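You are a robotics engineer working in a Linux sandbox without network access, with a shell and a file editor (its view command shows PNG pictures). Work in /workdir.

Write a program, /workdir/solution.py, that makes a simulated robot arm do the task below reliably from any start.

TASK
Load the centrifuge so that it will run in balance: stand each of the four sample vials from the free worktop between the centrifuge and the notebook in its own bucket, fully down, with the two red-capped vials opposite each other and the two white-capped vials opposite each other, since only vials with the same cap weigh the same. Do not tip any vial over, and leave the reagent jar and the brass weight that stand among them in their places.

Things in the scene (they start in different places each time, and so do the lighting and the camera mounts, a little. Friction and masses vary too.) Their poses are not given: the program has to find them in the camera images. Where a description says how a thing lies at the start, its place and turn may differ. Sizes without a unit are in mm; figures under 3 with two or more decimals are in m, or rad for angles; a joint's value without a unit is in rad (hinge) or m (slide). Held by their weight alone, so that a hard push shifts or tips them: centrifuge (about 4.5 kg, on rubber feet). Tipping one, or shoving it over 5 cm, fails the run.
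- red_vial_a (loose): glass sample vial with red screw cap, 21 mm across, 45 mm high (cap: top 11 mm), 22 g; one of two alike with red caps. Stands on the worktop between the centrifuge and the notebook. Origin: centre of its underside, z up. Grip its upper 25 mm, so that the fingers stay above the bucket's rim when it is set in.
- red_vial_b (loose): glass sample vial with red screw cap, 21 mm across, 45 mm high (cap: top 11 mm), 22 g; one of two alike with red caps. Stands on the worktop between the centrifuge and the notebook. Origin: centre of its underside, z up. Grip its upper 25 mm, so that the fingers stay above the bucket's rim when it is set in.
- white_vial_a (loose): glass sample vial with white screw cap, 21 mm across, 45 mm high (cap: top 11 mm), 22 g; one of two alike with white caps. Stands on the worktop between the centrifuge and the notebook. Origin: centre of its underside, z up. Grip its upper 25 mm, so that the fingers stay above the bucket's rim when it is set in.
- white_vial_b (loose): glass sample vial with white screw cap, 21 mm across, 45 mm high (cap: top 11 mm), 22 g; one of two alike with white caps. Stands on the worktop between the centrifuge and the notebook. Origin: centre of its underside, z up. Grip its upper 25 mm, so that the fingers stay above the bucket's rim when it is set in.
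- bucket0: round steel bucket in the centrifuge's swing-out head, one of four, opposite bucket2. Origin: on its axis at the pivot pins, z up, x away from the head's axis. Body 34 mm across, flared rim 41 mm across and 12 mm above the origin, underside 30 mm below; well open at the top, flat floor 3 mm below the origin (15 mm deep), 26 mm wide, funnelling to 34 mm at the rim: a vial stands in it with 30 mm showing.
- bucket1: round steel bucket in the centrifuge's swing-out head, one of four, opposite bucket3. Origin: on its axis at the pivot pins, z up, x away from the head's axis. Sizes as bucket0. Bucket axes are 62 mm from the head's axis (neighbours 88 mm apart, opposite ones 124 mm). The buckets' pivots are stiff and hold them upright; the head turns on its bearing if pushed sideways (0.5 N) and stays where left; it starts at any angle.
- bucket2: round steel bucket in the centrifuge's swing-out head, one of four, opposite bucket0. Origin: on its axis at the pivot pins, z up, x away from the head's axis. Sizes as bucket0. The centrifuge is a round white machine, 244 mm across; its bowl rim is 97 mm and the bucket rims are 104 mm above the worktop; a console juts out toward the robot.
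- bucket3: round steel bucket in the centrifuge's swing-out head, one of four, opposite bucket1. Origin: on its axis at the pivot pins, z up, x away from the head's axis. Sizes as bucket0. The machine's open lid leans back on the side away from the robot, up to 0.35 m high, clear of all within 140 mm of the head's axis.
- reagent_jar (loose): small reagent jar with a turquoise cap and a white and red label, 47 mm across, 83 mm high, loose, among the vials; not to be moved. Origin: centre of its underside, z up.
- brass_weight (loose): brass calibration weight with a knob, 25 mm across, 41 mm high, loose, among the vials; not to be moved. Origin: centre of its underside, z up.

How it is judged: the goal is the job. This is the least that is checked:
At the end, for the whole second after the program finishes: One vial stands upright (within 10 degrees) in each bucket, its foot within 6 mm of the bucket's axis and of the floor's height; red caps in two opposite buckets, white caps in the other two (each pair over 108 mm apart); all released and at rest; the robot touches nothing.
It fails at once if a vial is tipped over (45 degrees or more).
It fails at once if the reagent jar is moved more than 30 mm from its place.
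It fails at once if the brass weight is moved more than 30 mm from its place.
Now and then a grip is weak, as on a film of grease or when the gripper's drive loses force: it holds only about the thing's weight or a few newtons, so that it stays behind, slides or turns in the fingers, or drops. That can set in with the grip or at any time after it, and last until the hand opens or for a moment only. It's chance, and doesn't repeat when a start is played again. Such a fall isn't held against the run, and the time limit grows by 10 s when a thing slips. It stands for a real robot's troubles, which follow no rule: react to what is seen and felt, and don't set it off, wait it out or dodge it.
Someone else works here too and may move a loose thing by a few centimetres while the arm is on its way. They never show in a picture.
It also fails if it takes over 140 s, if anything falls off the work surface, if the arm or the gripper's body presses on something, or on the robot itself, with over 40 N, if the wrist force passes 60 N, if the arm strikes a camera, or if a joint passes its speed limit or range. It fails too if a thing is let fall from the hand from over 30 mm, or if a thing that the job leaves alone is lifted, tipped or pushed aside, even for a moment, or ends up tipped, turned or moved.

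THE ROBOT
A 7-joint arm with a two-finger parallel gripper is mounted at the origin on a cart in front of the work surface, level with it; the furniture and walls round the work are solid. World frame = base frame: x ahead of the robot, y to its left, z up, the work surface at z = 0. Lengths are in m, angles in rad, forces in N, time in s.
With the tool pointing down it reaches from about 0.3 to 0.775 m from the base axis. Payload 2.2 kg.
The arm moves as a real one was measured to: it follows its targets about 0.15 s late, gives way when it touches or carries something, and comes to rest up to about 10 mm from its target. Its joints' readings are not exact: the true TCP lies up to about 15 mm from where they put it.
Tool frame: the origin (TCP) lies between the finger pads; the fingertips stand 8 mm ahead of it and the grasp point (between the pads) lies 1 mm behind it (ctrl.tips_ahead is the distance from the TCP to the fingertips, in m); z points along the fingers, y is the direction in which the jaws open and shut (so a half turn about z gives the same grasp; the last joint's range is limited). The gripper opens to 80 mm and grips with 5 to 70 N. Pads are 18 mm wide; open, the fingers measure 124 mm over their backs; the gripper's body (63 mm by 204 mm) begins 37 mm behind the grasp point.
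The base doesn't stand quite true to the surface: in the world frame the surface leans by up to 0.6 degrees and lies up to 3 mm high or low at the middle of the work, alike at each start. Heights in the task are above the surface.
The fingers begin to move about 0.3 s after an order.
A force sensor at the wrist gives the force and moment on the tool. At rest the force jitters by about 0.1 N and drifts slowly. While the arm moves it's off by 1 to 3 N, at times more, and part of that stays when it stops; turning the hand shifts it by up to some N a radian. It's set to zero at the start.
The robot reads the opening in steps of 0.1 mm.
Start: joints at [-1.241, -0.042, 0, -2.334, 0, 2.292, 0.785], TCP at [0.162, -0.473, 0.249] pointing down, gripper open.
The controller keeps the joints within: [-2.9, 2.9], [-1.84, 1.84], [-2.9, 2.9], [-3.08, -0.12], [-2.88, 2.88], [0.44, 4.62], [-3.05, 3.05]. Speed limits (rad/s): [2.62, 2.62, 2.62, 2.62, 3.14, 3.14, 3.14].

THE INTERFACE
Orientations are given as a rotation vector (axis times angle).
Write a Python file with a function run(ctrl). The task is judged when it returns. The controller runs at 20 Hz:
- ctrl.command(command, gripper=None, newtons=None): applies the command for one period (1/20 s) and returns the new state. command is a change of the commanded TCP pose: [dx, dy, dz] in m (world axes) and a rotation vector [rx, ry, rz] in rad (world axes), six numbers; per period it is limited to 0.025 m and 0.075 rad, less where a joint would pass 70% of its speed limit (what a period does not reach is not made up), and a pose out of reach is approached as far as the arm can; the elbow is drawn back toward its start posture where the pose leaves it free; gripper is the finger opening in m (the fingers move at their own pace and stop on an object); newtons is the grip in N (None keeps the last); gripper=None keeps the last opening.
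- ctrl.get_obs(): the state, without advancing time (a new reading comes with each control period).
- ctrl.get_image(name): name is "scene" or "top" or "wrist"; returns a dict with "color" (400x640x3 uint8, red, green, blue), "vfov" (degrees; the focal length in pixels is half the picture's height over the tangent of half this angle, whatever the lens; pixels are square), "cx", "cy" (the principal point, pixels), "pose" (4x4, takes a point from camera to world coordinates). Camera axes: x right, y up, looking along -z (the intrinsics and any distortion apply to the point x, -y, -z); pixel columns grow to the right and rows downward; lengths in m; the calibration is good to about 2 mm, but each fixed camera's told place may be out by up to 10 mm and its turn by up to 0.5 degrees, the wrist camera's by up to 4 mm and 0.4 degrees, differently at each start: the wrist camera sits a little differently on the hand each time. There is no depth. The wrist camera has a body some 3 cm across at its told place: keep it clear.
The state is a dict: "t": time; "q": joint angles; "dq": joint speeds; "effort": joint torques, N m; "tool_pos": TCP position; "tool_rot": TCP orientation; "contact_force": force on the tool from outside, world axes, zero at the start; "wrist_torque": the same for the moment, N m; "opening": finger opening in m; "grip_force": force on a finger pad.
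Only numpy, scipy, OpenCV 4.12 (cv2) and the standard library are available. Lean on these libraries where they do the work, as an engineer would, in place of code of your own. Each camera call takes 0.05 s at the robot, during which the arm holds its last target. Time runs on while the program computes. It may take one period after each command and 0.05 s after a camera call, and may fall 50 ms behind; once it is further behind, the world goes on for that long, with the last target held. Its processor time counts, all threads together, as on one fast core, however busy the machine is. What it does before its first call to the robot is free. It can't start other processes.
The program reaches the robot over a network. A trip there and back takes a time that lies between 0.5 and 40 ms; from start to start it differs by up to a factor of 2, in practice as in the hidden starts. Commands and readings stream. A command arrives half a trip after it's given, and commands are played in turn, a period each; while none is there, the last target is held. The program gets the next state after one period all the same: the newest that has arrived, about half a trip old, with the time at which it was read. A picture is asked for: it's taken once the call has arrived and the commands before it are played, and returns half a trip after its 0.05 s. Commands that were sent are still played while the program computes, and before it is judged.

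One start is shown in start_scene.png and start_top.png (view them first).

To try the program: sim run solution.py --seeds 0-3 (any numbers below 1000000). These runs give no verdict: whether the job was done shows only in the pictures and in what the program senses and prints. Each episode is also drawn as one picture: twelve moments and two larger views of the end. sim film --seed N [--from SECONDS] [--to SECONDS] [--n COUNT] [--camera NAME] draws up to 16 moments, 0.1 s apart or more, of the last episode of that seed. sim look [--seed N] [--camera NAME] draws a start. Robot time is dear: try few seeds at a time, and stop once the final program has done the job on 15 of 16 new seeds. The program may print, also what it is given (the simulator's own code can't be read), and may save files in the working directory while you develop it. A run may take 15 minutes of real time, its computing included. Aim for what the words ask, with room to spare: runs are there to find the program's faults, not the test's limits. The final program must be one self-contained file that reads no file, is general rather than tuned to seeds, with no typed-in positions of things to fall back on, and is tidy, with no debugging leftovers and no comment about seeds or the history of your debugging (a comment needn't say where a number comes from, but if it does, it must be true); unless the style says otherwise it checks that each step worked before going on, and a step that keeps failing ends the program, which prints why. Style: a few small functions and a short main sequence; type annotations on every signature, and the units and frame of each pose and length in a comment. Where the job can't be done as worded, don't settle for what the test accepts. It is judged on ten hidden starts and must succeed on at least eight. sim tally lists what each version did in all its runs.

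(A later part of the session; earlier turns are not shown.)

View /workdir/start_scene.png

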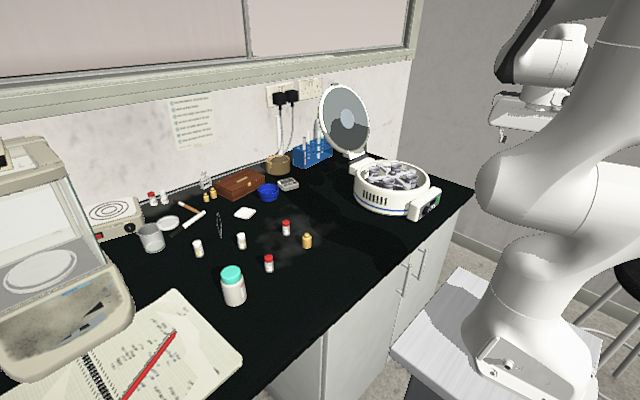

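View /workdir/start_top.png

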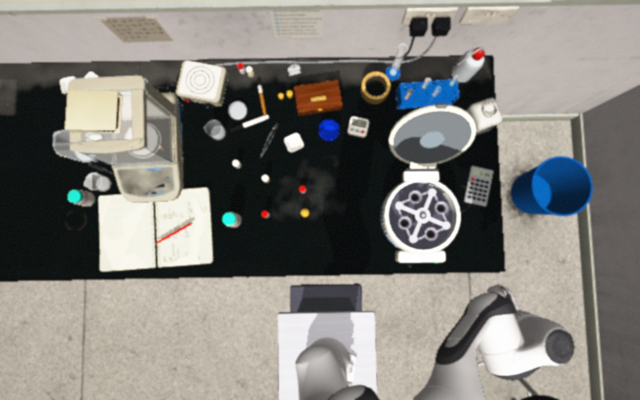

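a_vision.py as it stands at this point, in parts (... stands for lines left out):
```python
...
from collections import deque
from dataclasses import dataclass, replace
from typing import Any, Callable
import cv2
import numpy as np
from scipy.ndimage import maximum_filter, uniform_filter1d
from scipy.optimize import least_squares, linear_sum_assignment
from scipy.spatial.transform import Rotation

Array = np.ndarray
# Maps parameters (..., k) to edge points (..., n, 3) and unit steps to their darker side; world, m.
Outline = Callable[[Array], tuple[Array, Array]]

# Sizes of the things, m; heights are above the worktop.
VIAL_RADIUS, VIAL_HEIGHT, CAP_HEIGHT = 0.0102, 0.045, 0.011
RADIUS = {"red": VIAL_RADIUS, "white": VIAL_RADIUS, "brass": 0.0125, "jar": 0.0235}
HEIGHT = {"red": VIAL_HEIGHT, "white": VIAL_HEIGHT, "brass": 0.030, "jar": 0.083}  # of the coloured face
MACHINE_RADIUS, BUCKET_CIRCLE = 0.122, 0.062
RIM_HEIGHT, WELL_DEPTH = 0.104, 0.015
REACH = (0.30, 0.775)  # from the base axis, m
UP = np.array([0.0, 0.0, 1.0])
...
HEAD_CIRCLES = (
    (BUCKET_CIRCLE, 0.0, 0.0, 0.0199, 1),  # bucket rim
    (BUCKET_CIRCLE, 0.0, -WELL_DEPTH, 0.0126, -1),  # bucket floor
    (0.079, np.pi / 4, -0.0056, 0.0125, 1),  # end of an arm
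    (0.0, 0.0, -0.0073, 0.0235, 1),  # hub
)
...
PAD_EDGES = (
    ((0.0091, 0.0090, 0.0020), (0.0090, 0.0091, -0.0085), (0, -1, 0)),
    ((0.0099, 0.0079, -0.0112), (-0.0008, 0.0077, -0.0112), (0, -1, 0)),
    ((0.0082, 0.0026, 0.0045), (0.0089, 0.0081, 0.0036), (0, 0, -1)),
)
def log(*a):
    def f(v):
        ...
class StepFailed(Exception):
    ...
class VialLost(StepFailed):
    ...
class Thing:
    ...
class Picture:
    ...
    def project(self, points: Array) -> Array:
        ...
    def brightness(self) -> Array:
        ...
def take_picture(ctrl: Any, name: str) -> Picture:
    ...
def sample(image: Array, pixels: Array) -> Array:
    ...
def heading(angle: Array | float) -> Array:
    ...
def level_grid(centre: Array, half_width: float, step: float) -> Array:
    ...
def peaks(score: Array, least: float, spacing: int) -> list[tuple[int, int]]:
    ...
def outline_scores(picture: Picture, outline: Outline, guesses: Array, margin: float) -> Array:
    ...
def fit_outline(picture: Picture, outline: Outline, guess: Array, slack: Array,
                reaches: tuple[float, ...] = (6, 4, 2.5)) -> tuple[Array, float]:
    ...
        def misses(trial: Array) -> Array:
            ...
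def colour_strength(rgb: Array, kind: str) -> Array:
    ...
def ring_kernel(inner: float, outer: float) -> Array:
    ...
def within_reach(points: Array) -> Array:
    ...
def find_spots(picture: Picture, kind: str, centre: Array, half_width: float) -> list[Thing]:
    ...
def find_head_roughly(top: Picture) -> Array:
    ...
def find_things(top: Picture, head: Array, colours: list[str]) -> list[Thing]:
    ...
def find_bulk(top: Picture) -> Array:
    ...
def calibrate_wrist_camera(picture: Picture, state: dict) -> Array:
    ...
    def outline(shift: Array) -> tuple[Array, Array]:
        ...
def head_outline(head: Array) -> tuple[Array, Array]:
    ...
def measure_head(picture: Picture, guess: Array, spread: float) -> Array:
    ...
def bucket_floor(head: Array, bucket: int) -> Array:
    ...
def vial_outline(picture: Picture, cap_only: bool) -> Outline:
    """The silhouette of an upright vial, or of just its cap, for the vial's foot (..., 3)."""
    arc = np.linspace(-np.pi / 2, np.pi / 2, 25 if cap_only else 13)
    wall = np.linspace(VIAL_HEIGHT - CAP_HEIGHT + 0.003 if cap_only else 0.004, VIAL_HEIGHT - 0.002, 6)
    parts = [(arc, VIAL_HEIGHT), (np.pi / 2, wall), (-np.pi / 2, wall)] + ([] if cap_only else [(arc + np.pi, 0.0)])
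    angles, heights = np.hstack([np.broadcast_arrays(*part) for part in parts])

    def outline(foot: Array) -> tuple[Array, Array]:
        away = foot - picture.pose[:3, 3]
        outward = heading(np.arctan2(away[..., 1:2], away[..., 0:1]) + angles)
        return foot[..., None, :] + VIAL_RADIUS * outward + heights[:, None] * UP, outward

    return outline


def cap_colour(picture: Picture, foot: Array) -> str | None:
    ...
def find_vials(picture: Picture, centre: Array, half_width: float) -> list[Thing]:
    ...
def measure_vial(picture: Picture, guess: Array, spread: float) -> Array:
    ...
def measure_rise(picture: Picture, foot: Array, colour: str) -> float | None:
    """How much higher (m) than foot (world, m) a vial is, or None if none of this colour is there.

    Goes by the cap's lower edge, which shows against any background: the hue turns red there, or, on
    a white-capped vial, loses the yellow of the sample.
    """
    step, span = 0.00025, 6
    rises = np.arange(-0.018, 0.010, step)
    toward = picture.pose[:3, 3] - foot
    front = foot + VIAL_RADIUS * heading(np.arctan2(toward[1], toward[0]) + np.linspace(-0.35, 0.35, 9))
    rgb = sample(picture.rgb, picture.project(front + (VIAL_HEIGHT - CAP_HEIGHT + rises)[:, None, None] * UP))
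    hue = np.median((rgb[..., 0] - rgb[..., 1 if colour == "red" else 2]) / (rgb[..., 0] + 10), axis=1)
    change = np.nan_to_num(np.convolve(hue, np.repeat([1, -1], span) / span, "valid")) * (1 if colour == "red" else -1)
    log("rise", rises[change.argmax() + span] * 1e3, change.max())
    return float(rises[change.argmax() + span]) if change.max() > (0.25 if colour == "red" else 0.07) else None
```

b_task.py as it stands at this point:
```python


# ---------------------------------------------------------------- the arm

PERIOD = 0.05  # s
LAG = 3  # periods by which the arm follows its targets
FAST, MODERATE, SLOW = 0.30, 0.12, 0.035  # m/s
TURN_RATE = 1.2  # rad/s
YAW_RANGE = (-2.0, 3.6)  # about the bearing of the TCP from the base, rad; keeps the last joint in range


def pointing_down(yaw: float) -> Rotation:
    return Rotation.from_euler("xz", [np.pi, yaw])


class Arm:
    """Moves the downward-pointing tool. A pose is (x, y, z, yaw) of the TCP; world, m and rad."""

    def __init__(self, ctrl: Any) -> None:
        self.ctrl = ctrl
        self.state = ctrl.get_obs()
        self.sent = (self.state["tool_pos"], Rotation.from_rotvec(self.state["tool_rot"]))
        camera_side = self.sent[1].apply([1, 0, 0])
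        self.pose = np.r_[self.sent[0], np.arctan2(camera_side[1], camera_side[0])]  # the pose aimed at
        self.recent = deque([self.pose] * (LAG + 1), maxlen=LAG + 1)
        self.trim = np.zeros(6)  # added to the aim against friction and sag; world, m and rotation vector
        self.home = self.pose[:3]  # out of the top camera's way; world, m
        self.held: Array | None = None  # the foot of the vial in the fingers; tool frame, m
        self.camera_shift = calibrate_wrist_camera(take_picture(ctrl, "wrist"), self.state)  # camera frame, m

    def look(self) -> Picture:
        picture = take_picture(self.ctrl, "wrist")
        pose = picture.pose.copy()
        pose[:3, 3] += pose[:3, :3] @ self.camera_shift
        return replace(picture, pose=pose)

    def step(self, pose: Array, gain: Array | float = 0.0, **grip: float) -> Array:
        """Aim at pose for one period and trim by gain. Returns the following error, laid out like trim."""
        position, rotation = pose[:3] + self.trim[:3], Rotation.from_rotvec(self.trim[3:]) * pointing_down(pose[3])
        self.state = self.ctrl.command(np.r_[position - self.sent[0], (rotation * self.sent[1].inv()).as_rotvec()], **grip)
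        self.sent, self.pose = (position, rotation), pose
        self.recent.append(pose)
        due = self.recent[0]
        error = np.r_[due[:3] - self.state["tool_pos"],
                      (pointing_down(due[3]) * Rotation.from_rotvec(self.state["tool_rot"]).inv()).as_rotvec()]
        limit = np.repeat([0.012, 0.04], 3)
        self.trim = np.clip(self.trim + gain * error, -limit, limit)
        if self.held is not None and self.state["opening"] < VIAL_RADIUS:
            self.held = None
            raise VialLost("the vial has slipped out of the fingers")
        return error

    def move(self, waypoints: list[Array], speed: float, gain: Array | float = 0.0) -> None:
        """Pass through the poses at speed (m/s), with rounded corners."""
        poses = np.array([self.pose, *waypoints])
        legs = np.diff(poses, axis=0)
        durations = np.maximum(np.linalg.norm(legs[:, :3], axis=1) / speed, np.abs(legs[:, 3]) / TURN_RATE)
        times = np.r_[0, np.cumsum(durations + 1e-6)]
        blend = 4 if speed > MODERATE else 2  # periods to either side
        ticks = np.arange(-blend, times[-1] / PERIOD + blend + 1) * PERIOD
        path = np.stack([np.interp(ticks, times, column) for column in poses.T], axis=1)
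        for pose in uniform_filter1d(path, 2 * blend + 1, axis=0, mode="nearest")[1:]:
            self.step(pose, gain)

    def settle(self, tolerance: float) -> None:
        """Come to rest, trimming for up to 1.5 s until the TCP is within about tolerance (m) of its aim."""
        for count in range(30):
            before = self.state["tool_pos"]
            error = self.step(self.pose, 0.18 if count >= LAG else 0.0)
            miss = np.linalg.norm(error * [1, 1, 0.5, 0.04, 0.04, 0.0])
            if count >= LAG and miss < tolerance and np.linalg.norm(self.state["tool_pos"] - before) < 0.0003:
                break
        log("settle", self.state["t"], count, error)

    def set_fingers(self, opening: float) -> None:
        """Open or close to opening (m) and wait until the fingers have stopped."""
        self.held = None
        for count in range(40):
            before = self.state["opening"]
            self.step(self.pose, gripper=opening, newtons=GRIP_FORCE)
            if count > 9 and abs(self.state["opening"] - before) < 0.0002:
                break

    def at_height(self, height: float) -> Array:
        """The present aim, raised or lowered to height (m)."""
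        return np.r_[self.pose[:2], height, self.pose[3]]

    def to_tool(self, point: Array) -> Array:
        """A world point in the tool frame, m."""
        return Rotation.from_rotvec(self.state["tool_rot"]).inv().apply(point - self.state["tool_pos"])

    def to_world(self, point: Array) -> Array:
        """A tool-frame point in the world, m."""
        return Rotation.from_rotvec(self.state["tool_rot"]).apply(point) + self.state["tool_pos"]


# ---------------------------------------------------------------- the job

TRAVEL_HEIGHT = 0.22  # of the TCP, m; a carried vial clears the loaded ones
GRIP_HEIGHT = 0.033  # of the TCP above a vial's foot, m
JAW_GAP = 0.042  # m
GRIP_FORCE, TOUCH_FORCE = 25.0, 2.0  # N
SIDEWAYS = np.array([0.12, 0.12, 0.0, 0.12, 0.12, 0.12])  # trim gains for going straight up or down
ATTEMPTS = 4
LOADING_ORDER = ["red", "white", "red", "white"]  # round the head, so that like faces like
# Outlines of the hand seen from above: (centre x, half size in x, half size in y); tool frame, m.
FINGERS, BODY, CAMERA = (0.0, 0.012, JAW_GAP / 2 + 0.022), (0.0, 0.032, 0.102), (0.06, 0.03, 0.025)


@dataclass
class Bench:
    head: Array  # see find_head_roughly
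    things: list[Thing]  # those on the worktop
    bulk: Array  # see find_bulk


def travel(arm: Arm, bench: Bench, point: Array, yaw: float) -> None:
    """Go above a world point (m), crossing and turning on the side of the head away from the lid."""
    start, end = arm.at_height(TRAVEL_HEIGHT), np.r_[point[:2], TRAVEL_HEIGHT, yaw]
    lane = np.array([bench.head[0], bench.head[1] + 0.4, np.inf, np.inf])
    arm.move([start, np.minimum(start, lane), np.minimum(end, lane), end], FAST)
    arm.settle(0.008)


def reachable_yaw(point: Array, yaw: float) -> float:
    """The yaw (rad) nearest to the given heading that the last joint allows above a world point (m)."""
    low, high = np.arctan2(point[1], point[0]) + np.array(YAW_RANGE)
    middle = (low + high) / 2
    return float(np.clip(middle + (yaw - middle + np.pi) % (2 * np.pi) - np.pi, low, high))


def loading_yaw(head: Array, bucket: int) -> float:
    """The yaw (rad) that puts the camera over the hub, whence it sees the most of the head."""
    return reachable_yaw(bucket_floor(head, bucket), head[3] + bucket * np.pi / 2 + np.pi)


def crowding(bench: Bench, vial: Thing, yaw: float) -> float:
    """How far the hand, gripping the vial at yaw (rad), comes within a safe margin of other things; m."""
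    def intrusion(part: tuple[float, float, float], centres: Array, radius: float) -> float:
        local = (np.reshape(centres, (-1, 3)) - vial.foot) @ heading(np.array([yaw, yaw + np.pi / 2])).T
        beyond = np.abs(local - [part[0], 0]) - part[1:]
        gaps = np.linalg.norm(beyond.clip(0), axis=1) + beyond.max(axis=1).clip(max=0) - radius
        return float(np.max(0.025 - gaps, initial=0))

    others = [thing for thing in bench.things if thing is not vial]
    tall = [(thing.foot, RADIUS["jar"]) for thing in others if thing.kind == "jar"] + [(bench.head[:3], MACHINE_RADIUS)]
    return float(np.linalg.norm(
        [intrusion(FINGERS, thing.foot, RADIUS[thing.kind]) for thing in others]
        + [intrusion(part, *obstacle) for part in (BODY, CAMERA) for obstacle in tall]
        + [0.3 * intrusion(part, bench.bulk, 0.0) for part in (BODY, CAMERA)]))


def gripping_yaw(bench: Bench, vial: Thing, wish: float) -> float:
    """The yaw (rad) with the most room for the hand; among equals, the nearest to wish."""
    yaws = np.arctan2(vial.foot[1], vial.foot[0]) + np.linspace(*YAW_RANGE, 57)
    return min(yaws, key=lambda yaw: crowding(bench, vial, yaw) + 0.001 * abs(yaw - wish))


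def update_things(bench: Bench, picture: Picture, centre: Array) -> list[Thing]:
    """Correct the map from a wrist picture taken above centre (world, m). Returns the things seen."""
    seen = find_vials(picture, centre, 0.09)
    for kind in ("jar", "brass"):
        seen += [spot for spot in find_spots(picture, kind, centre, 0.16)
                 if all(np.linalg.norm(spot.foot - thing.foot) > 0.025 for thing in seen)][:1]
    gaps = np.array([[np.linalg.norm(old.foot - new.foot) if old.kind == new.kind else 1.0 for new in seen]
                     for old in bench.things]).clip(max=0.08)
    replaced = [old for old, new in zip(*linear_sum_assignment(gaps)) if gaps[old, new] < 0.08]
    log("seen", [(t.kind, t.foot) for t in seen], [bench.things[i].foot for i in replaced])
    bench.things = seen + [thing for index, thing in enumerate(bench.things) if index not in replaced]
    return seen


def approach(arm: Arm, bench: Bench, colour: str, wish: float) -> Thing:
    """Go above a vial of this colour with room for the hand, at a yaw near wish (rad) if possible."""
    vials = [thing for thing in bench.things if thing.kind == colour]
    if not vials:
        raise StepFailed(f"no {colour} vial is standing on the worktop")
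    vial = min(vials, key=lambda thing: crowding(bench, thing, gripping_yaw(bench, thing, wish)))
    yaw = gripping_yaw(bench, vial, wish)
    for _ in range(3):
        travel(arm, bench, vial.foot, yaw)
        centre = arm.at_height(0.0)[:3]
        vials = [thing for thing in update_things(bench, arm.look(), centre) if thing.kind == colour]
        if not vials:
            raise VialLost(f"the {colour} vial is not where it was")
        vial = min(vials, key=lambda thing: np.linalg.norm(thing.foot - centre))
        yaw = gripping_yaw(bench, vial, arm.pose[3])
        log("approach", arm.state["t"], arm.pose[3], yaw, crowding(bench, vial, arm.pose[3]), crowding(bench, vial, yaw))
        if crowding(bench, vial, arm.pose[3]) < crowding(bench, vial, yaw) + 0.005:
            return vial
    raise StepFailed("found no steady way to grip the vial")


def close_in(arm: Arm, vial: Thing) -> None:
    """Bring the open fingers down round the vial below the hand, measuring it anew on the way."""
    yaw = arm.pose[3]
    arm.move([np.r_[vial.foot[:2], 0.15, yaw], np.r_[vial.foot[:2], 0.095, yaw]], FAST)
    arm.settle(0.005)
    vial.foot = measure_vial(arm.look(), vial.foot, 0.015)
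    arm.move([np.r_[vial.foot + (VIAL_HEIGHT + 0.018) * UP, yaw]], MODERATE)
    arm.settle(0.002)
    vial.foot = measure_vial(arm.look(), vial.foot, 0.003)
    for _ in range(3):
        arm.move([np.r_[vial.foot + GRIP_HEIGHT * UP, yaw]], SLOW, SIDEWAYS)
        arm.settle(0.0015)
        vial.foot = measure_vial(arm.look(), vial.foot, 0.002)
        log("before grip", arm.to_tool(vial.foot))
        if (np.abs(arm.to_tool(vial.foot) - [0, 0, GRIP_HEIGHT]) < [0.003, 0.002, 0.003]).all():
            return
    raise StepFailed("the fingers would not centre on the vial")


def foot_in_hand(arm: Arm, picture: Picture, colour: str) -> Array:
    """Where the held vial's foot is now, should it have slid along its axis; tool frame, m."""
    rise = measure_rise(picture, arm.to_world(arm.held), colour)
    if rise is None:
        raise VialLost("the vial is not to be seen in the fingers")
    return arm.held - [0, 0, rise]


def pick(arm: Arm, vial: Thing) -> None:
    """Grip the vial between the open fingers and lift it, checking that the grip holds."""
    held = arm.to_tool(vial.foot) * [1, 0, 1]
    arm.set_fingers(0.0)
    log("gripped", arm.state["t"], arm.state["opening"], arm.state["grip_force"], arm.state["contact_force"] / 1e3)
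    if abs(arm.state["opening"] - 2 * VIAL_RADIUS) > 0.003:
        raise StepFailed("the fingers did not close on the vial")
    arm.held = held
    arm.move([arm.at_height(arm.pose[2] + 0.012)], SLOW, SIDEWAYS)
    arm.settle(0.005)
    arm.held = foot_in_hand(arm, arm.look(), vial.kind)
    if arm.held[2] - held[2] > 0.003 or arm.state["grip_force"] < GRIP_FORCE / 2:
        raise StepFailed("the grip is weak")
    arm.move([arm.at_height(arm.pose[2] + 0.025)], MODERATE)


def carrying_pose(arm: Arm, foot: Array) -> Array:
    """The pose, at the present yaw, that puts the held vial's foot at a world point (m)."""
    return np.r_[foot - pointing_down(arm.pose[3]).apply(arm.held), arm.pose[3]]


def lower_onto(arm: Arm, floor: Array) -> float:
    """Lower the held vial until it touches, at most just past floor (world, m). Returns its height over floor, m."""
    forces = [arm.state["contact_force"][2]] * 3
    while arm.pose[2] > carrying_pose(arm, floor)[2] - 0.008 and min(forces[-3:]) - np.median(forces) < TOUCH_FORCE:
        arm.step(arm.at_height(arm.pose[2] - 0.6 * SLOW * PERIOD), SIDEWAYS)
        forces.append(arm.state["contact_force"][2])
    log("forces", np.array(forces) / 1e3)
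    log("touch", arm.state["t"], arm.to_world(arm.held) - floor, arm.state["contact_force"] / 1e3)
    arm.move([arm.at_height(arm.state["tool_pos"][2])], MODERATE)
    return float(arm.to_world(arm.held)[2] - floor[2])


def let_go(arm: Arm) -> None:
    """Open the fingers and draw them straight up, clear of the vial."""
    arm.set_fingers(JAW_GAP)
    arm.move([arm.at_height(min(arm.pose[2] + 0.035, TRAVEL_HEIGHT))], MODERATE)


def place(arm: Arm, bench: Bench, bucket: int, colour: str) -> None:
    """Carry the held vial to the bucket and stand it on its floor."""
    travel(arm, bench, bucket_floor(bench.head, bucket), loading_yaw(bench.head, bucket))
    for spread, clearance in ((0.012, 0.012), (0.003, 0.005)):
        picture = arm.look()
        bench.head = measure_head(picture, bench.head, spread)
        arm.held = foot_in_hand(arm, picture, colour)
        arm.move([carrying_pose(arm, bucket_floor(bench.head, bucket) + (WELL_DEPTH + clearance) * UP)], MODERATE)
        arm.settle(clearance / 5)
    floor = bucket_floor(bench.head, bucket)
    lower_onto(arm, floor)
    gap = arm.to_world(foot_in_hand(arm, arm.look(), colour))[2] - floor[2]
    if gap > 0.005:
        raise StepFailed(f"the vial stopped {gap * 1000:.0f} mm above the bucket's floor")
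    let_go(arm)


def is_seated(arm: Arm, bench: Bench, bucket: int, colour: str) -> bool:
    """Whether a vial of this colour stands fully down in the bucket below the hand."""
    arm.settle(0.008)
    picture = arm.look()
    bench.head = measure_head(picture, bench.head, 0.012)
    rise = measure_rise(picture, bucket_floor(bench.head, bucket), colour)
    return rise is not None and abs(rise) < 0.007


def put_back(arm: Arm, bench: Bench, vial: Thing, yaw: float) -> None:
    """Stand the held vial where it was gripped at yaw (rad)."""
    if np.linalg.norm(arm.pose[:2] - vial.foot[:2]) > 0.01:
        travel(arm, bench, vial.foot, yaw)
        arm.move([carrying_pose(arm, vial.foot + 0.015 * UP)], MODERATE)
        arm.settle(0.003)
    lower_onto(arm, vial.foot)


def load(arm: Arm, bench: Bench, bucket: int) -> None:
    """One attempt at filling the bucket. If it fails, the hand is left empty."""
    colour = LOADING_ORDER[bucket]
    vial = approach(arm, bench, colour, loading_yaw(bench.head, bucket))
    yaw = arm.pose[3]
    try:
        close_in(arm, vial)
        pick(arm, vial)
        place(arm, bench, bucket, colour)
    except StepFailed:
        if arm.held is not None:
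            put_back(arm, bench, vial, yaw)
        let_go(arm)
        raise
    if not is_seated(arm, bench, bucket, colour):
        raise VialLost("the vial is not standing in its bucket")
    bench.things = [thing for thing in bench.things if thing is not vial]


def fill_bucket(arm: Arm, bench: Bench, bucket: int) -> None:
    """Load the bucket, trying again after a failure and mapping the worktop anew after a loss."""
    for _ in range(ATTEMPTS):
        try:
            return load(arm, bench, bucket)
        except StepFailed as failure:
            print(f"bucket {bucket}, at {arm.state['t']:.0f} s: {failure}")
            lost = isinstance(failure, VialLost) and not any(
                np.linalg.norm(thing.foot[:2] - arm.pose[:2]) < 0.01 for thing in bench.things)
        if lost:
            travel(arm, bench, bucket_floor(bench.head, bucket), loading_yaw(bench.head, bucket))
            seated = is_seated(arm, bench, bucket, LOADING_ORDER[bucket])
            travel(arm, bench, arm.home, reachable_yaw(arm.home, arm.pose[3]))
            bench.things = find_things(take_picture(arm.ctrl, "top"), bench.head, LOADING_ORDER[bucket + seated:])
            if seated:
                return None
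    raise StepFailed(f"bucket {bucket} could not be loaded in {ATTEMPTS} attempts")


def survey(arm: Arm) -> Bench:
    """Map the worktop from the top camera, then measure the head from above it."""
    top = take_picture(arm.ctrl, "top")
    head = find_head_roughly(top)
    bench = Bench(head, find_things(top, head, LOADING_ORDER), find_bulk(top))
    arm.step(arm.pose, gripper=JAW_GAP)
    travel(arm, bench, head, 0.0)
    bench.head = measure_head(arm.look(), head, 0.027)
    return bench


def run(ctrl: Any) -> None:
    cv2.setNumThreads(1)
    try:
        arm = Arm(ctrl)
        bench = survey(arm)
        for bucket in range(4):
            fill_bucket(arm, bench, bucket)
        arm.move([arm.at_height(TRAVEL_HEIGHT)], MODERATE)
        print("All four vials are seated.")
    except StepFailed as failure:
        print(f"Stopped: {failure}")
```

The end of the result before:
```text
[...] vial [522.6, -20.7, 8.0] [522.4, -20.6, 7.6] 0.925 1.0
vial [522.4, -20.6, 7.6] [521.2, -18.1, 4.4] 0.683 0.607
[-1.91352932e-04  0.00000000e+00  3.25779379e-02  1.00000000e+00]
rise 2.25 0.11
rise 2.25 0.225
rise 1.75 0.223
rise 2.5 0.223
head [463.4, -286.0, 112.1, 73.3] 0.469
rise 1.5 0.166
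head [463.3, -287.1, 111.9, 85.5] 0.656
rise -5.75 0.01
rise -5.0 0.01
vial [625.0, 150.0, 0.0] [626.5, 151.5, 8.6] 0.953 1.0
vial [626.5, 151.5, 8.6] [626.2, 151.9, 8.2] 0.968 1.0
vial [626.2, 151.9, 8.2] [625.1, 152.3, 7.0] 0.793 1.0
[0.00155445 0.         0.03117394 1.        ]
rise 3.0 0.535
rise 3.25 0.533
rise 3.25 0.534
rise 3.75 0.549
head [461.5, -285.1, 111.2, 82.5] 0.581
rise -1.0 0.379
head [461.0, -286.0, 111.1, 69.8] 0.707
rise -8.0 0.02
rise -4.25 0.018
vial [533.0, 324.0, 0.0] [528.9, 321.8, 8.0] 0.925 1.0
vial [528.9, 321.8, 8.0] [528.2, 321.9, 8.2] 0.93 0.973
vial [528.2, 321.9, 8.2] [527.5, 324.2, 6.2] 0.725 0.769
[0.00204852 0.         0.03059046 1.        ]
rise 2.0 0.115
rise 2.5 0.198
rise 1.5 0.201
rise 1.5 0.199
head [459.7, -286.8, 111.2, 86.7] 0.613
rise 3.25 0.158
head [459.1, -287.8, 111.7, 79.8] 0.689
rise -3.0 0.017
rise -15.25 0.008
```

```bash
cd /workdir; python3 - <<'E'
s=open('a_vision.py').read()
s=s.replace("VIAL_RADIUS, VIAL_HEIGHT, CAP_HEIGHT = 0.0102, 0.045, 0.011","VIAL_RADIUS, VIAL_HEIGHT, CAP_EDGE = 0.01025, 0.045, 0.0363  # CAP_EDGE: where the cap's colour begins")
s=s.replace("VIAL_HEIGHT - CAP_HEIGHT + 0.003","CAP_EDGE + 0.001").replace("VIAL_HEIGHT - CAP_HEIGHT + rises","CAP_EDGE + rises").replace("else 0.07)","else 0.045)")
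open('a_vision.py','w').write(s)
s=open('b_task.py').read()
a=s.index("    for _ in range(3):\n        arm.move([np.r_[vial.foot + GRIP"); b=s.index("def pick(")
s=s[:a]+'''    arm.move([np.r_[vial.foot[:2], arm.pose[2], yaw]], SLOW, SIDEWAYS)
    if arm.lower(vial.foot[2] + GRIP_HEIGHT, SLOW):
        raise StepFailed("the fingers met something on the way down")
    arm.settle(0.0015)
    picture = arm.look()
    log("before grip", arm.to_tool(vial.foot), outline_scores(picture, vial_outline(picture, False), vial.foot[None], 0.003)[0])
    if outline_scores(picture, vial_outline(picture, False), vial.foot[None], 0.003)[0] < 0.4:
        raise StepFailed("the vial is not between the fingers")


def foot_in_hand(arm: Arm, picture: Picture, colour: str) -> Array:
    """Where the held vial's foot is now, should it be seen to have slid along its axis; tool frame, m."""
    return arm.held - [0, 0, measure_rise(picture, arm.to_world(arm.held), colour) or 0.0]


'''+s[b:]
a=s.index("def lower_onto"); b=s.index("def let_go")
s=s[:a]+'''def lower_onto(arm: Arm, floor: Array) -> None:
    """Lower the held vial until it touches, at most just past floor (world, m)."""
    arm.lower(carrying_pose(arm, floor)[2] - 0.008, 0.6 * SLOW)
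    log("touch", arm.state["t"], arm.to_world(arm.held) - floor, arm.state["contact_force"] / 1e3)
    arm.move([arm.at_height(arm.state["tool_pos"][2])], MODERATE)


'''+s[b:]
s=s.replace('''    def set_fingers''','''    def lower(self, height: float, speed: float) -> bool:
        """Go straight down to height (m) at speed (m/s). Returns True if a touch ended it early."""
        forces = [self.state["contact_force"][2]] * 3
        while self.pose[2] > height and min(forces[-3:]) - np.median(forces) < TOUCH_FORCE:
            self.step(self.at_height(max(self.pose[2] - speed * PERIOD, height)), SIDEWAYS)
            forces.append(self.state["contact_force"][2])
        log("forces", np.array(forces) / 1e3)
        return self.pose[2] > height

    def set_fingers''')
open('b_task.py','w').write(s)
E
cat a_vision.py b_task.py c_rec.py > dev.py; sim run dev.py --seeds 5-6 > o.txt; cat o.txt
```

```text
seed 5: ran (148.08 s, 7.64 s of it while the program computed)
  peaks (forces smoothed over 0.04 s; joint_speed as a share of its limit): {'wrist_N': 5.5, 'joint_speed': 0.52}
  printed:
    settle 3.142 12 [0.4, -0.3, -1.0, 1.2, 7.3, 0.6]
    head [514.3, -149.8, 110.4, 248.4] 0.741
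    settle 6.625 8 [-2.4, -0.1, 1.9, -7.7, -6.8, -9.4]
    peaks [[[561.5, 83.0, 0.0], 0.997, 'white'], [[605.5, -1.0, 0.0], 0.978, 'red']]
    seen [['white', [561.5, 83.0, 0.0]], ['red', [605.5, -1.0, 0.0]], ['brass', [481.5, 169.0, 0.0]]] [[597.5, 9.0, 0.0], [553.5, 91.0, 0.0], [469.5, 175.0, 0.0]]
    approach 6.625 1.115 0.998 0.007 0.006
    settle 8.867 20 [-0.2, 0.6, 1.0, 6.4, 4.8, -4.9]
    vial [605.5, -1.0, 0.0] [606.3, 6.5, 6.6] 0.885 1.0
    settle 10.025 12 [-1.7, -0.1, -0.2, -1.0, 12.9, 2.4]
    vial [606.3, 6.5, 6.6] [605.8, 6.6, 5.7] 0.895 1.0
    forces [0.0, 0.0, 0.0, -0.1, -0.1, -0.1, 0.3, 0.3, -0.1, -0.2, -0.1, -0.5, -0.4, -0.4, -0.2, 0.3, 0.8, 0.3, -0.1, 0.0, -0.3]
    settle 12.742 29 [-1.3, -0.1, 1.7, -0.1, 0.6, 0.1]
    before grip [-0.6, -1.1, 31.3] 0.867
    gripped 13.458 0.02 24.971 [0.1, -0.9, 1.0]
    settle 14.358 6 [-1.6, -0.0, 4.6, 0.1, 10.5, -0.1]
    rise 0.0 0.517
    settle 18.475 5 [4.2, 0.1, -1.3, 19.3, 16.2, 3.0]
    head [513.9, -149.8, 110.8, 251.7] 0.8
    rise -1.0 0.532
    settle 20.233 18 [0.0, -0.1, 0.1, -1.6, 4.9, 0.2]
    head [513.8, -148.5, 111.1, 254.0] 0.656
    rise 0.25 0.493
    settle 20.942 5 [0.7, -0.6, 0.6, -2.6, 3.9, -2.4]
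    forces [0.3, 0.3, 0.3, 0.1, 0.0, -0.1, 0.3, 0.5, 0.4, 0.3, 0.9, 0.5, -0.6, -0.1, -0.2, -0.2, 0.2, 0.0, -0.2, 0.1, -0.0, 0.0, -0.1, 0.2, 0.0, -0.5, -0.4, 3.3, 2.1, 3.7]
    touch 22.292 [0.1, 0.2, -1.6] [0.1, 0.1, 3.7]
    rise 0.0 0.494
    settle 25.1 23 [2.6, -1.1, -1.4, -6.2, -6.7, -1.7]
    head [513.8, -148.8, 111.0, 251.5] 0.619
    rise 0.25 0.407
    settle 30.983 5 [7.4, -0.3, -2.3, -12.9, 4.3, 0.9]
    peaks [[[563.5, 87.0, 0.0], 0.994, 'white'], [[477.5, 167.0, 0.0], 0.869, None]]
    seen [['white', [563.5, 87.0, 0.0]], ['brass', [477.5, 169.0, 0.0]]] [[561.5, 83.0, 0.0], [481.5, 169.0, 0.0]]
    approach 30.983 -1.253 -1.247 0.0 0.0
    settle 33.25 20 [-0.4, 0.0, 1.6, 1.5, 3.7, -0.5]
    vial [563.5, 87.0, 0.0] [562.5, 85.9, 8.5] 0.945 1.0
    settle 35.267 29 [-2.5, -0.3, 1.3, 1.5, 7.8, 0.6]
    vial [562.5, 85.9, 8.5] [562.2, 86.4, 7.6] 0.932 1.0
    forces [0.2, 0.2, 0.2, -0.0, 0.1, 0.6, -0.1, -0.2, -0.2, 0.0, 0.3, -0.5, -0.4, -0.5, 0.2, 0.4, -0.1, 0.6, -0.0, -0.2, -0.0]
    settle 37.975 29 [-1.9, -0.3, 1.7, -0.3, 4.0, 0.7]
    before grip [-0.4, 2.0, 31.3] 0.879
    gripped 38.683 0.02 24.996 [0.0, -0.4, 0.3]
    settle 40.283 20 [2.1, 0.5, -1.7, 1.6, -4.9, 1.1]
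    rise -3.75 0.153
    forces [-0.3, -0.3, -0.3, -0.0, -0.2, 0.1, 0.1, -0.1, -0.2, 0.1, -0.1, 0.2, 0.3, 0.4, 0.3, -0.3, -0.0, 0.1, 0.1, -0.1, -0.5]
    touch 41.25 [-6.6, -0.5, 2.8] [0.2, -0.3, -0.5]
    bucket 1, at 43 s: the grip is weak
    settle 45.358 15 [0.1, 0.1, 0.7, 0.8, -3.8, -0.4]
    peaks [[[564.2, 88.4, 0.0], 0.993, 'white'], [[478.2, 168.4, 0.0], 0.685, None]]
    seen [['white', [564.2, 88.4, 0.0]], ['brass', [480.2, 166.4, 0.0]]] [[562.2, 86.4, 7.6], [477.5, 169.0, 0.0]]
    approach 45.358 -1.247 -1.245 0.0 0.0
    settle 47.517 19 [-1.4, -1.4, 3.3, -6.3, 4.6, -5.0]
    vial [564.2, 88.4, 0.0] [563.2, 86.5, 8.3] 0.952 1.0
    settle 49.475 29 [-2.6, -0.8, 2.2, -3.0, 7.1, -2.0]
    vial [563.2, 86.5, 8.3] [562.9, 87.1, 7.5] 0.943 1.0
    forces [0.3, 0.3, 0.3, 0.3, 0.3, 0.5, 0.6, 0.2, 0.5, 0.0, 0.1, 0.4, 0.1, -0.6, 0.3, 0.4, -0.4, -0.2, -0.1, 0.4, 0.4]
    settle 51.583 17 [-0.1, -0.1, 1.2, -0.4, 1.5, 1.0]
    before grip [0.0, 0.2, 31.8] 0.932
    gripped 52.292 0.02 24.997 [-0.1, -0.1, -0.1]
    settle 53.942 21 [2.9, 0.3, -2.1, 0.8, -3.9, 0.2]
    rise -4.0 0.153
    forces [-0.3, -0.3, -0.3, -0.1, -0.0, 0.1, 0.1, -0.1, -0.0, 0.5, 0.3, 0.4, 0.1, -0.3, -0.6, -0.3, -0.5, -0.4, -0.1, 0.1]
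    touch 54.858 [-6.4, -1.2, 2.7] [-0.2, -0.1, 0.1]
    bucket 1, at 56 s: the grip is weak
    settle 59.175 17 [0.3, 0.0, 0.7, 2.9, -3.3, 0.9]
    peaks [[[566.9, 87.1, 0.0], 0.992, 'white'], [[478.9, 167.1, 0.0], 0.879, None]]
    seen [['white', [566.9, 87.1, 0.0]], ['brass', [476.9, 169.1, 0.0]]] [[562.9, 87.1, 7.5], [480.2, 166.4, 0.0]]
    approach 59.175 -1.346 -1.348 0.0 0.0
    settle 61.275 19 [-1.5, 0.2, 3.0, 3.5, 5.5, 1.9]
    vial [566.9, 87.1, 0.0] [565.2, 87.0, 8.1] 0.958 1.0
    settle 63.242 29 [-2.6, -0.1, 2.0, 0.2, 7.7, 2.5]
    vial [565.2, 87.0, 8.1] [564.8, 87.7, 7.3] 0.938 1.0
    forces [0.2, 0.2, 0.2, 0.0, 0.1, -0.1, -0.0, 0.2, 0.3, 0.2, 0.2, 0.4, -0.2, 0.2, 0.2, -0.3, -0.7, -0.3, -0.2, -0.1, 0.4]
    settle 64.95 9 [0.3, 0.0, -2.6, 0.6, -4.4, -0.1]
    before grip [0.1, -0.5, 35.6] 0.988
    gripped 65.658 0.02 24.992 [-0.1, -0.3, 0.1]
    settle 67.308 21 [2.5, 0.4, -1.9, 0.4, -2.7, -0.1]
    rise -1.25 0.15
    settle 69.667 3 [5.0, 1.3, -2.0, -4.3, -35.9, 6.7]
    head [515.1, -149.0, 110.4, 249.9] 0.75
    rise 4.25 0.196
    settle 71.542 19 [-0.8, 0.0, 2.2, -0.8, 4.7, 0.1]
    head [515.1, -147.0, 110.7, 250.6] 0.619
    rise 0.25 0.206
    settle 72.267 5 [-0.7, -0.1, 1.2, -2.7, 1.3, -3.5]
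    forces [-0.2, -0.2, -0.2, -0.1, 0.1, -0.1, 0.1, -0.0, -0.0, 0.2, -0.0, -0.2, -0.3, -0.6, 0.1, 0.2, -0.5, -0.1, -0.0, 0.1, -0.0, -0.1, -0.3, -0.0, 2.7, 3.8, 4.2]
    touch 73.467 [0.9, 0.2, 1.3] [-0.8, -0.2, 4.2]
    rise 0.0 0.203
    settle 76.075 19 [1.3, -0.4, -2.4, -0.6, -3.8, 0.8]
    head [515.1, -147.5, 110.6, 236.3] 0.631
    rise 2.75 0.161
    settle 78.708 6 [5.8, 1.9, -5.0, -6.7, -2.0, 26.8]
    peaks [[[549.5, 215.0, 0.0], 0.999, 'red'], [[581.5, 299.0, 0.0], 0.999, 'white'], [[481.5, 173.0, 0.0], 0.904, None]]
    seen [['red', [549.5, 215.0, 0.0]], ['white', [581.5, 299.0, 0.0]], ['jar', [481.5, 311.0, 0.0]], ['brass', [479.5, 171.0, 0.0]]] [[476.9, 169.1, 0.0], [539.5, 219.0, 0.0], [571.5, 299.0, 0.0], [469.5, 321.0, 0.0]]
    approach 78.708 -0.414 -0.427 0.0 0.0
    settle 81.242 19 [-0.6, 0.3, 1.2, 4.3, 6.8, -2.3]
    vial [549.5, 215.0, 0.0] [549.2, 217.0, 7.1] 0.958 1.0
    settle 82.808 20 [-1.7, -0.7, 0.2, -6.3, 11.1, 1.0]
    vial [549.2, 217.0, 7.1] [548.2, 217.9, 5.6] 0.979 1.0
    forces [-0.1, -0.1, -0.1, 0.2, 0.5, 0.2, 0.4, 0.3, -0.0, 0.2, 0.3, 0.1, 0.3, -0.3, -0.5, -0.4, 0.1, 0.1, 0.3, 1.3, 0.6, -0.0]
    settle 84.975 17 [-1.1, -0.4, 1.3, -0.2, 0.3, -0.1]
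    before grip [-0.8, 0.9, 31.7] 0.891
    gripped 85.683 0.02 25.0 [-0.1, -0.4, 0.1]
    settle 87.383 22 [2.2, 0.9, -1.7, 1.2, -1.7, 0.2]
    rise 1.0 0.516
    settle 90.392 3 [7.6, -0.5, -3.2, -9.6, -30.3, 17.2]
    head [514.3, -148.6, 110.2, 231.3] 0.719
    rise -1.5 0.508
    settle 92.325 20 [-1.0, -0.1, 1.9, -4.4, 4.3, 0.0]
    head [514.4, -146.7, 110.4, 233.9] 0.613
    rise 2.0 0.504
    settle 93.042 5 [-0.0, -0.6, 1.4, -5.4, 2.7, -3.4]
    forces [-0.7, -0.7, -0.7, -0.8, -0.3, -0.3, -0.3, -0.4, -0.3, -0.3, -0.5, -0.5, -0.9, -0.7, -0.5, -0.5, -0.1, 0.2, 0.1, -0.1, 0.0, -0.7, -0.1, -0.3, 7.8, 2.5, 3.5]
    touch 94.242 [1.2, 0.1, 1.1] [-0.9, -0.5, 3.5]
    rise 0.0 0.503
    settle 96.908 20 [1.0, -0.2, -2.5, -1.2, -3.6, 0.7]
    head [514.5, -147.2, 110.6, 236.6] 0.594
    rise -0.75 0.396
    settle 100.742 21 [-2.2, -0.4, 1.3, 8.1, 1.9, 0.7]
    peaks [[[579.5, 299.0, 0.0], 0.999, 'white']]
    seen [['white', [579.5, 299.0, 0.0]], ['jar', [483.5, 325.0, 0.0]], ['brass', [479.5, 171.0, 0.0]]] [[581.5, 299.0, 0.0], [481.5, 311.0, 0.0], [479.5, 171.0, 0.0]]
    approach 100.742 -0.625 -0.624 0.0 0.0
    settle 102.892 19 [-1.4, -1.2, 3.1, -2.3, 3.0, 10.9]
    vial [579.5, 299.0, 0.0] [580.4, 298.5, 8.2] 0.975 1.0
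    settle 104.85 29 [-2.6, -1.4, 2.0, -4.4, 8.1, 0.2]
    vial [580.4, 298.5, 8.2] [580.1, 298.9, 7.7] 0.984 1.0
    forces [-0.3, -0.3, -0.3, -0.3, -0.1, -0.0, -0.2, 0.1, 0.2, -0.0, 0.2, -0.2, -1.1, -0.4, -0.1, -0.2, -0.1, -0.2, -0.7, -0.1, -0.2]
    settle 106.958 17 [-0.3, -0.1, 1.1, -0.8, 1.5, -0.0]
    before grip [-0.2, 0.4, 31.9] 0.943
    gripped 107.675 0.02 24.999 [-0.5, -0.3, -0.2]
    settle 109.375 22 [2.6, 1.5, -1.2, 2.6, -4.3, 0.1]
    rise -3.5 0.174
    forces [-0.4, -0.4, -0.4, -0.3, -0.3, -0.4, -0.2, -0.4, -0.0, -0.0, -0.3, -0.3, -0.3, -0.4, -0.6, -0.2, -0.7, -0.4, -0.9, -0.5]
    touch 110.292 [-6.7, -3.3, 2.5] [-0.4, -0.5, -0.5]
    bucket 3, at 112 s: the grip is weak
    settle 114.608 19 [0.2, -0.0, 1.1, 0.7, -4.1, 1.5]
    peaks [[[580.1, 298.9, 0.0], 1.0, 'white']]
    seen [['white', [580.1, 298.9, 0.0]], ['jar', [482.1, 322.9, 0.0]], ['brass', [478.1, 170.9, 0.0]]] [[580.1, 298.9, 7.7], [483.5, 325.0, 0.0], [479.5, 171.0, 0.0]]
    approach 114.608 -0.624 -0.624 0.0 0.0
    settle 116.767 19 [-1.5, -1.7, 3.5, -6.8, 2.1, 2.1]
    vial [580.1, 298.9, 0.0] [579.7, 299.3, 8.3] 0.976 1.0
    settle 118.725 29 [-2.6, -1.6, 2.0, -5.0, 8.0, 0.6]
    vial [579.7, 299.3, 8.3] [579.0, 300.0, 7.2] 0.983 1.0
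    forces [-0.3, -0.3, -0.3, -0.5, -0.3, -0.3, -0.5, -0.1, 0.0, -0.2, -0.4, -0.2, -0.3, -0.1, 0.6, -0.2, -0.5, -0.5, -0.7, -0.2, -0.7]
    settle 120.833 17 [-0.4, -0.2, 1.2, -0.6, 1.5, -0.8]
    before grip [-0.2, 0.4, 31.8] 0.943
    gripped 121.55 0.02 24.999 [-0.5, 0.1, -0.2]
    settle 123.25 22 [2.6, 1.5, -1.3, 2.8, -3.9, -0.8]
    rise -3.5 0.174
    forces [-0.4, -0.4, -0.4, -0.4, -0.4, -0.2, -0.3, -0.7, -0.5, -0.6, -0.3, -0.0, -0.2, -0.5, -0.4, -0.2, -0.5, -0.4, -0.3, -0.3]
    touch 124.167 [-6.6, -3.4, 2.4] [-0.7, 0.1, -0.3]
    bucket 3, at 126 s: the grip is weak
    settle 127.792 5 [-2.4, -0.2, -2.5, -4.1, 23.0, 1.6]
    peaks [[[579.0, 300.0, 0.0], 0.999, 'white']]
    seen [['white', [579.0, 300.0, 0.0]], ['brass', [479.0, 172.0, 0.0]]] [[579.0, 300.0, 7.2], [478.1, 170.9, 0.0]]
    approach 127.792 -0.622 -0.622 0.0 0.0
    settle 129.275 6 [0.7, 1.3, -3.1, 16.8, -16.9, 0.2]
    vial [579.0, 300.0, 0.0] [579.9, 299.0, 8.4] 0.982 1.0
    settle 130.233 9 [0.0, -0.5, -1.8, 8.2, -0.6, -0.1]
    vial [579.9, 299.0, 8.4] [578.9, 299.9, 7.1] 0.982 1.0
    forces [-0.2, -0.2, -0.2, -0.1, -0.2, 0.3, 0.4, 0.4, 0.6, -0.1, 0.0, 0.3, -0.4, -0.1, -0.1, -0.2, -0.4, 0.1, 0.0, 0.4, 0.5]
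    settle 131.942 9 [0.4, 0.3, -2.6, -0.4, 5.0, -0.8]
    before grip [0.1, -0.4, 35.6] 0.997
    gripped 132.65 0.02 25.0 [-0.3, -0.1, -0.3]
    settle 134.35 22 [2.8, 1.4, -0.8, 3.1, -6.8, 0.2]
    rise -0.5 0.169
    settle 138.467 6 [5.9, -0.3, -4.1, 4.1, -7.1, 3.6]
    head [513.0, -149.3, 110.3, 236.8] 0.7
    rise 4.0 0.207
    settle 140.183 17 [-1.3, 0.4, 2.1, 0.3, 5.8, -4.7]
    head [513.1, -147.8, 110.1, 239.8] 0.644
    rise 0.25 0.212
    settle 142.042 29 [-1.2, 0.5, 0.6, 3.2, 5.3, 0.9]
    forces [-0.4, -0.4, -0.4, -0.3, -0.1, -0.2, 0.0, -0.2, -0.3, -0.2, -0.1, -0.5, -0.8, -0.2, -0.2, 0.2, -0.1, 0.3, -0.2, 0.6, 0.2, -0.2, 1.7, 2.4, 3.4, 4.2]
    touch 143.192 [0.1, -0.2, 2.8] [-0.3, -0.5, 4.2]
    rise 0.0 0.211
    settle 145.95 22 [2.8, -1.1, -1.9, -2.4, -5.8, 0.1]
    head [513.1, -148.2, 110.0, 255.3] 0.669
    rise 1.75 0.166
    All four vials are seated.
    END 146.8 d/r14105271.pkl
seed 6: ran (80.75 s, 4.72 s of it while the program computed)
  peaks (forces smoothed over 0.04 s; joint_speed as a share of its limit): {'wrist_N': 9.28, 'joint_speed': 0.36}
  printed:
    settle 3.133 12 [0.7, -0.9, -1.3, -1.5, 4.2, 1.2]
    head [552.9, -179.2, 111.0, 1380.4] 0.754
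    settle 6.342 8 [-2.1, 1.1, 1.1, -1.0, -7.3, -9.0]
    peaks [[[671.5, -46.0, 0.0], 0.999, 'red']]
    seen [['red', [671.5, -46.0, 0.0]]] [[667.5, -38.0, 0.0]]
    approach 6.342 1.143 0.932 0.017 0.016
    settle 8.55 19 [-1.8, -0.3, -0.7, -3.5, 5.8, -3.8]
    vial [671.5, -46.0, 0.0] [672.6, -40.5, 7.4] 0.942 1.0
    settle 10.208 22 [0.5, 0.6, 2.0, 0.7, -2.2, 3.6]
    vial [672.6, -40.5, 7.4] [672.7, -39.2, 7.7] 0.967 1.0
    forces [0.2, 0.2, 0.2, 0.2, 0.3, 0.2, 0.3, 0.3, 0.5, 0.7, 0.6, 0.4, 0.5, 0.3, 0.5, 0.3, 0.5, 0.3, 0.3, -0.4]
    settle 11.867 9 [0.5, -0.1, -2.4, -0.9, -4.6, 0.0]
    before grip [0.2, 0.6, 35.4] 0.839
    gripped 12.583 0.02 24.975 [-0.9, -0.9, 0.2]
    settle 14.283 22 [2.5, -0.0, -0.8, 0.2, -3.4, 0.2]
    rise 2.0 0.544
    settle 19.6 20 [-3.4, 0.7, 2.3, -1.7, 1.9, 7.8]
    head [558.2, -170.4, 111.6, 1254.8] 0.747
    rise 0.0 0.548
    settle 20.817 7 [-1.9, 0.5, -0.2, -1.1, 4.5, 0.9]
    head [558.3, -169.2, 111.3, 1257.1] 0.688
    rise 0.0 0.544
    settle 22.083 17 [-0.3, -0.8, 0.5, -7.2, 1.3, 3.8]
    forces [-0.1, -0.1, -0.1, -0.0, 0.1, 0.1, 0.1, 0.1, 0.0, -0.1, -0.2, 0.2, -0.3, -0.3, -0.8, -0.1, 0.1, -0.4, 0.0, -0.0, 0.2, 0.3, 0.0, -0.3, 3.5, 2.4, 3.6]
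    touch 23.283 [0.3, -0.1, -0.0] [-0.4, -0.1, 3.6]
    rise 0.25 0.541
    settle 25.85 19 [0.8, -0.1, -2.5, -1.3, -5.0, 0.2]
    head [558.3, -169.5, 111.4, 1243.9] 0.675
    rise 1.25 0.417
    settle 30.142 3 [3.9, 1.0, -2.7, 13.5, -38.8, 32.8]
    peaks [[[453.5, 18.0, 0.0], 1.0, 'white']]
    seen [['white', [453.5, 18.0, 0.0]]] [[447.5, 22.0, 0.0]]
    approach 30.142 1.449 1.54 0.003 0.0
    settle 32.417 21 [-1.7, 0.1, 2.4, 1.0, 1.9, -4.6]
    vial [453.5, 18.0, 0.0] [453.5, 26.0, 7.4] 0.955 1.0
    settle 34.475 29 [-0.5, 0.2, 0.2, 2.0, 1.7, 2.8]
    vial [453.5, 26.0, 7.4] [453.4, 26.4, 6.4] 0.959 1.0
    forces [-0.2, -0.2, -0.2, 0.0, -0.0, 0.0, 0.1, 0.5, 0.4, 0.1, 0.3, 0.3, 0.5, 0.3, -0.0, -0.0, 0.1, -0.2, -0.8, 0.1, -0.4]
    settle 37.183 29 [-1.7, -0.5, 2.4, -1.2, 1.6, 2.4]
    before grip [-0.8, -1.6, 30.6] 0.733
    gripped 37.892 0.02 24.988 [-0.4, -0.5, 0.4]
    settle 38.792 6 [-2.9, -0.2, 4.5, -1.2, 17.6, 0.2]
    rise -5.5 0.13
    forces [-0.4, -0.4, -0.4, -0.6, -0.5, -0.2, 0.1, -0.3, 0.2, 0.1, -0.1, -0.3, -0.3, -0.2, -0.2, 0.1, -0.1, -0.1, -0.2, -0.8]
    touch 39.7 [-5.0, -1.0, 1.4] [-0.9, -1.0, -0.8]
    bucket 1, at 41 s: the grip is weak
    settle 42.9 4 [-0.9, 1.9, -3.8, 15.2, 7.1, -1.3]
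    peaks [[[451.4, 18.4, 0.0], 1.0, 'white']]
    seen [['white', [451.4, 18.4, 0.0]]] [[453.4, 26.4, 6.4]]
    approach 42.9 1.458 1.541 0.002 0.0
    settle 45.283 21 [-0.4, -0.3, 1.6, -2.2, 2.4, 1.3]
    vial [451.4, 18.4, 0.0] [451.5, 25.7, 8.1] 0.967 1.0
    settle 47.3 29 [0.1, -0.5, 1.0, -2.6, 1.8, 6.0]
    vial [451.5, 25.7, 8.1] [451.4, 25.9, 6.8] 0.957 1.0
    forces [-0.0, -0.0, -0.0, -0.2, 0.1, 0.1, -0.1, 0.2, 0.6, 0.2, 0.1, 0.0, -0.0, -0.1, 0.4, 0.1, -0.6, -0.5, -0.3, 0.4, 0.8]
    settle 49.417 17 [-0.6, -0.0, 1.5, 0.0, 0.4, -0.3]
    before grip [-0.1, -0.6, 31.5] 0.734
    gripped 50.133 0.02 24.987 [-0.5, -0.6, -0.1]
    settle 51.783 21 [2.4, 0.1, -3.0, 0.5, -2.8, -0.5]
    rise -5.25 0.136
    forces [-0.3, -0.3, -0.3, -0.3, -0.1, -0.1, -0.1, -0.2, -0.2, 0.1, -0.4, -0.1, -0.1, -0.2, -0.2, -0.7, 0.0, 0.3, 0.3]
    touch 52.65 [-6.3, -0.5, 3.4] [-1.0, -0.5, 0.3]
    bucket 1, at 54 s: the grip is weak
    settle 55.925 4 [-4.7, -0.1, -4.6, 0.2, 17.7, -0.9]
    peaks [[[453.4, 17.9, 0.0], 0.999, 'white']]
    seen [['white', [453.4, 17.9, 0.0]]] [[451.4, 25.9, 6.8]]
    approach 55.925 1.457 1.539 0.003 0.0
    settle 58.233 21 [0.2, 1.5, 1.1, 2.8, 2.5, -4.5]
    vial [453.4, 17.9, 0.0] [453.0, 25.3, 7.8] 0.945 1.0
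    settle 60.0 24 [-1.6, -1.0, 0.4, -0.2, 9.8, 2.6]
    vial [453.0, 25.3, 7.8] [453.0, 25.5, 6.5] 0.959 1.0
    forces [0.2, 0.2, 0.2, 0.1, -0.1, -0.1, 0.1, 0.2, 0.5, -0.2, -0.0, -0.6, 0.5, 0.9, 0.2, -0.3, 0.3, 0.5, 0.2, 0.3, 0.8]
    settle 62.108 17 [-0.7, 0.1, 1.5, 0.1, 0.5, 4.7]
    before grip [0.1, -0.7, 31.5] 0.733
    gripped 62.817 0.02 24.987 [-0.5, -0.6, -0.0]
    settle 64.467 21 [2.3, 0.4, -3.0, 0.4, -2.8, -0.9]
    rise -5.25 0.135
    forces [-0.4, -0.4, -0.4, -0.3, -0.3, -0.5, -0.2, -0.4, -0.2, -0.1, -0.5, -0.7, -0.8, -0.2, 0.0, -0.2, -0.9, -0.7, -0.0]
    touch 65.325 [-6.3, -0.5, 3.4] [-0.5, -0.7, -0.0]
    bucket 1, at 67 s: the grip is weak
    settle 68.333 4 [-4.7, 0.2, -4.5, 0.2, 17.5, -1.5]
    peaks [[[455.0, 17.5, 0.0], 0.999, 'white']]
    seen [['white', [455.0, 17.5, 0.0]]] [[453.0, 25.5, 6.5]]
    approach 68.333 1.456 1.539 0.003 0.0
    settle 70.475 20 [0.2, 0.7, 1.0, 1.0, 2.6, -1.1]
    vial [455.0, 17.5, 0.0] [455.5, 25.5, 8.4] 0.95 1.0
    settle 72.433 28 [0.3, -1.4, 1.2, -1.5, 1.5, 3.3]
    vial [455.5, 25.5, 8.4] [455.4, 25.5, 6.7] 0.957 1.0
    forces [0.2, 0.2, 0.2, 0.1, 0.1, 0.0, 0.1, 0.2, 0.4, 0.8, 0.5, 0.4, -0.2, -0.9, -0.1, 0.2, -0.2, -0.1, 0.6, 0.1, 0.0, -0.0]
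    settle 74.592 17 [-0.3, -0.2, 1.6, -1.2, 0.2, 6.0]
    before grip [-0.2, -0.3, 31.4] 0.732
    gripped 75.308 0.02 24.987 [-0.7, -0.5, 0.1]
    settle 76.958 21 [2.5, 0.2, -3.0, -0.7, -3.0, 0.6]
    rise -5.25 0.133
    forces [-0.2, -0.2, -0.2, -0.5, -0.4, -0.3, -0.4, -0.5, -0.4, 0.1, 0.4, -0.1, -0.2, -0.5, -0.7, -0.7, -0.6, -0.3, 0.2]
    touch 77.825 [-6.2, -0.6, 3.5] [-0.0, 0.0, 0.2]
    bucket 1, at 79 s: the grip is weak
    Stopped: bucket 1 could not be loaded in 4 attempts
    END 79.4 d/r14143143.pkl
seed 5 drawn, picture: /workdir/pics/film_26_5.png
seed 6 drawn, picture: /workdir/pics/film_26_6.png
2 run
```

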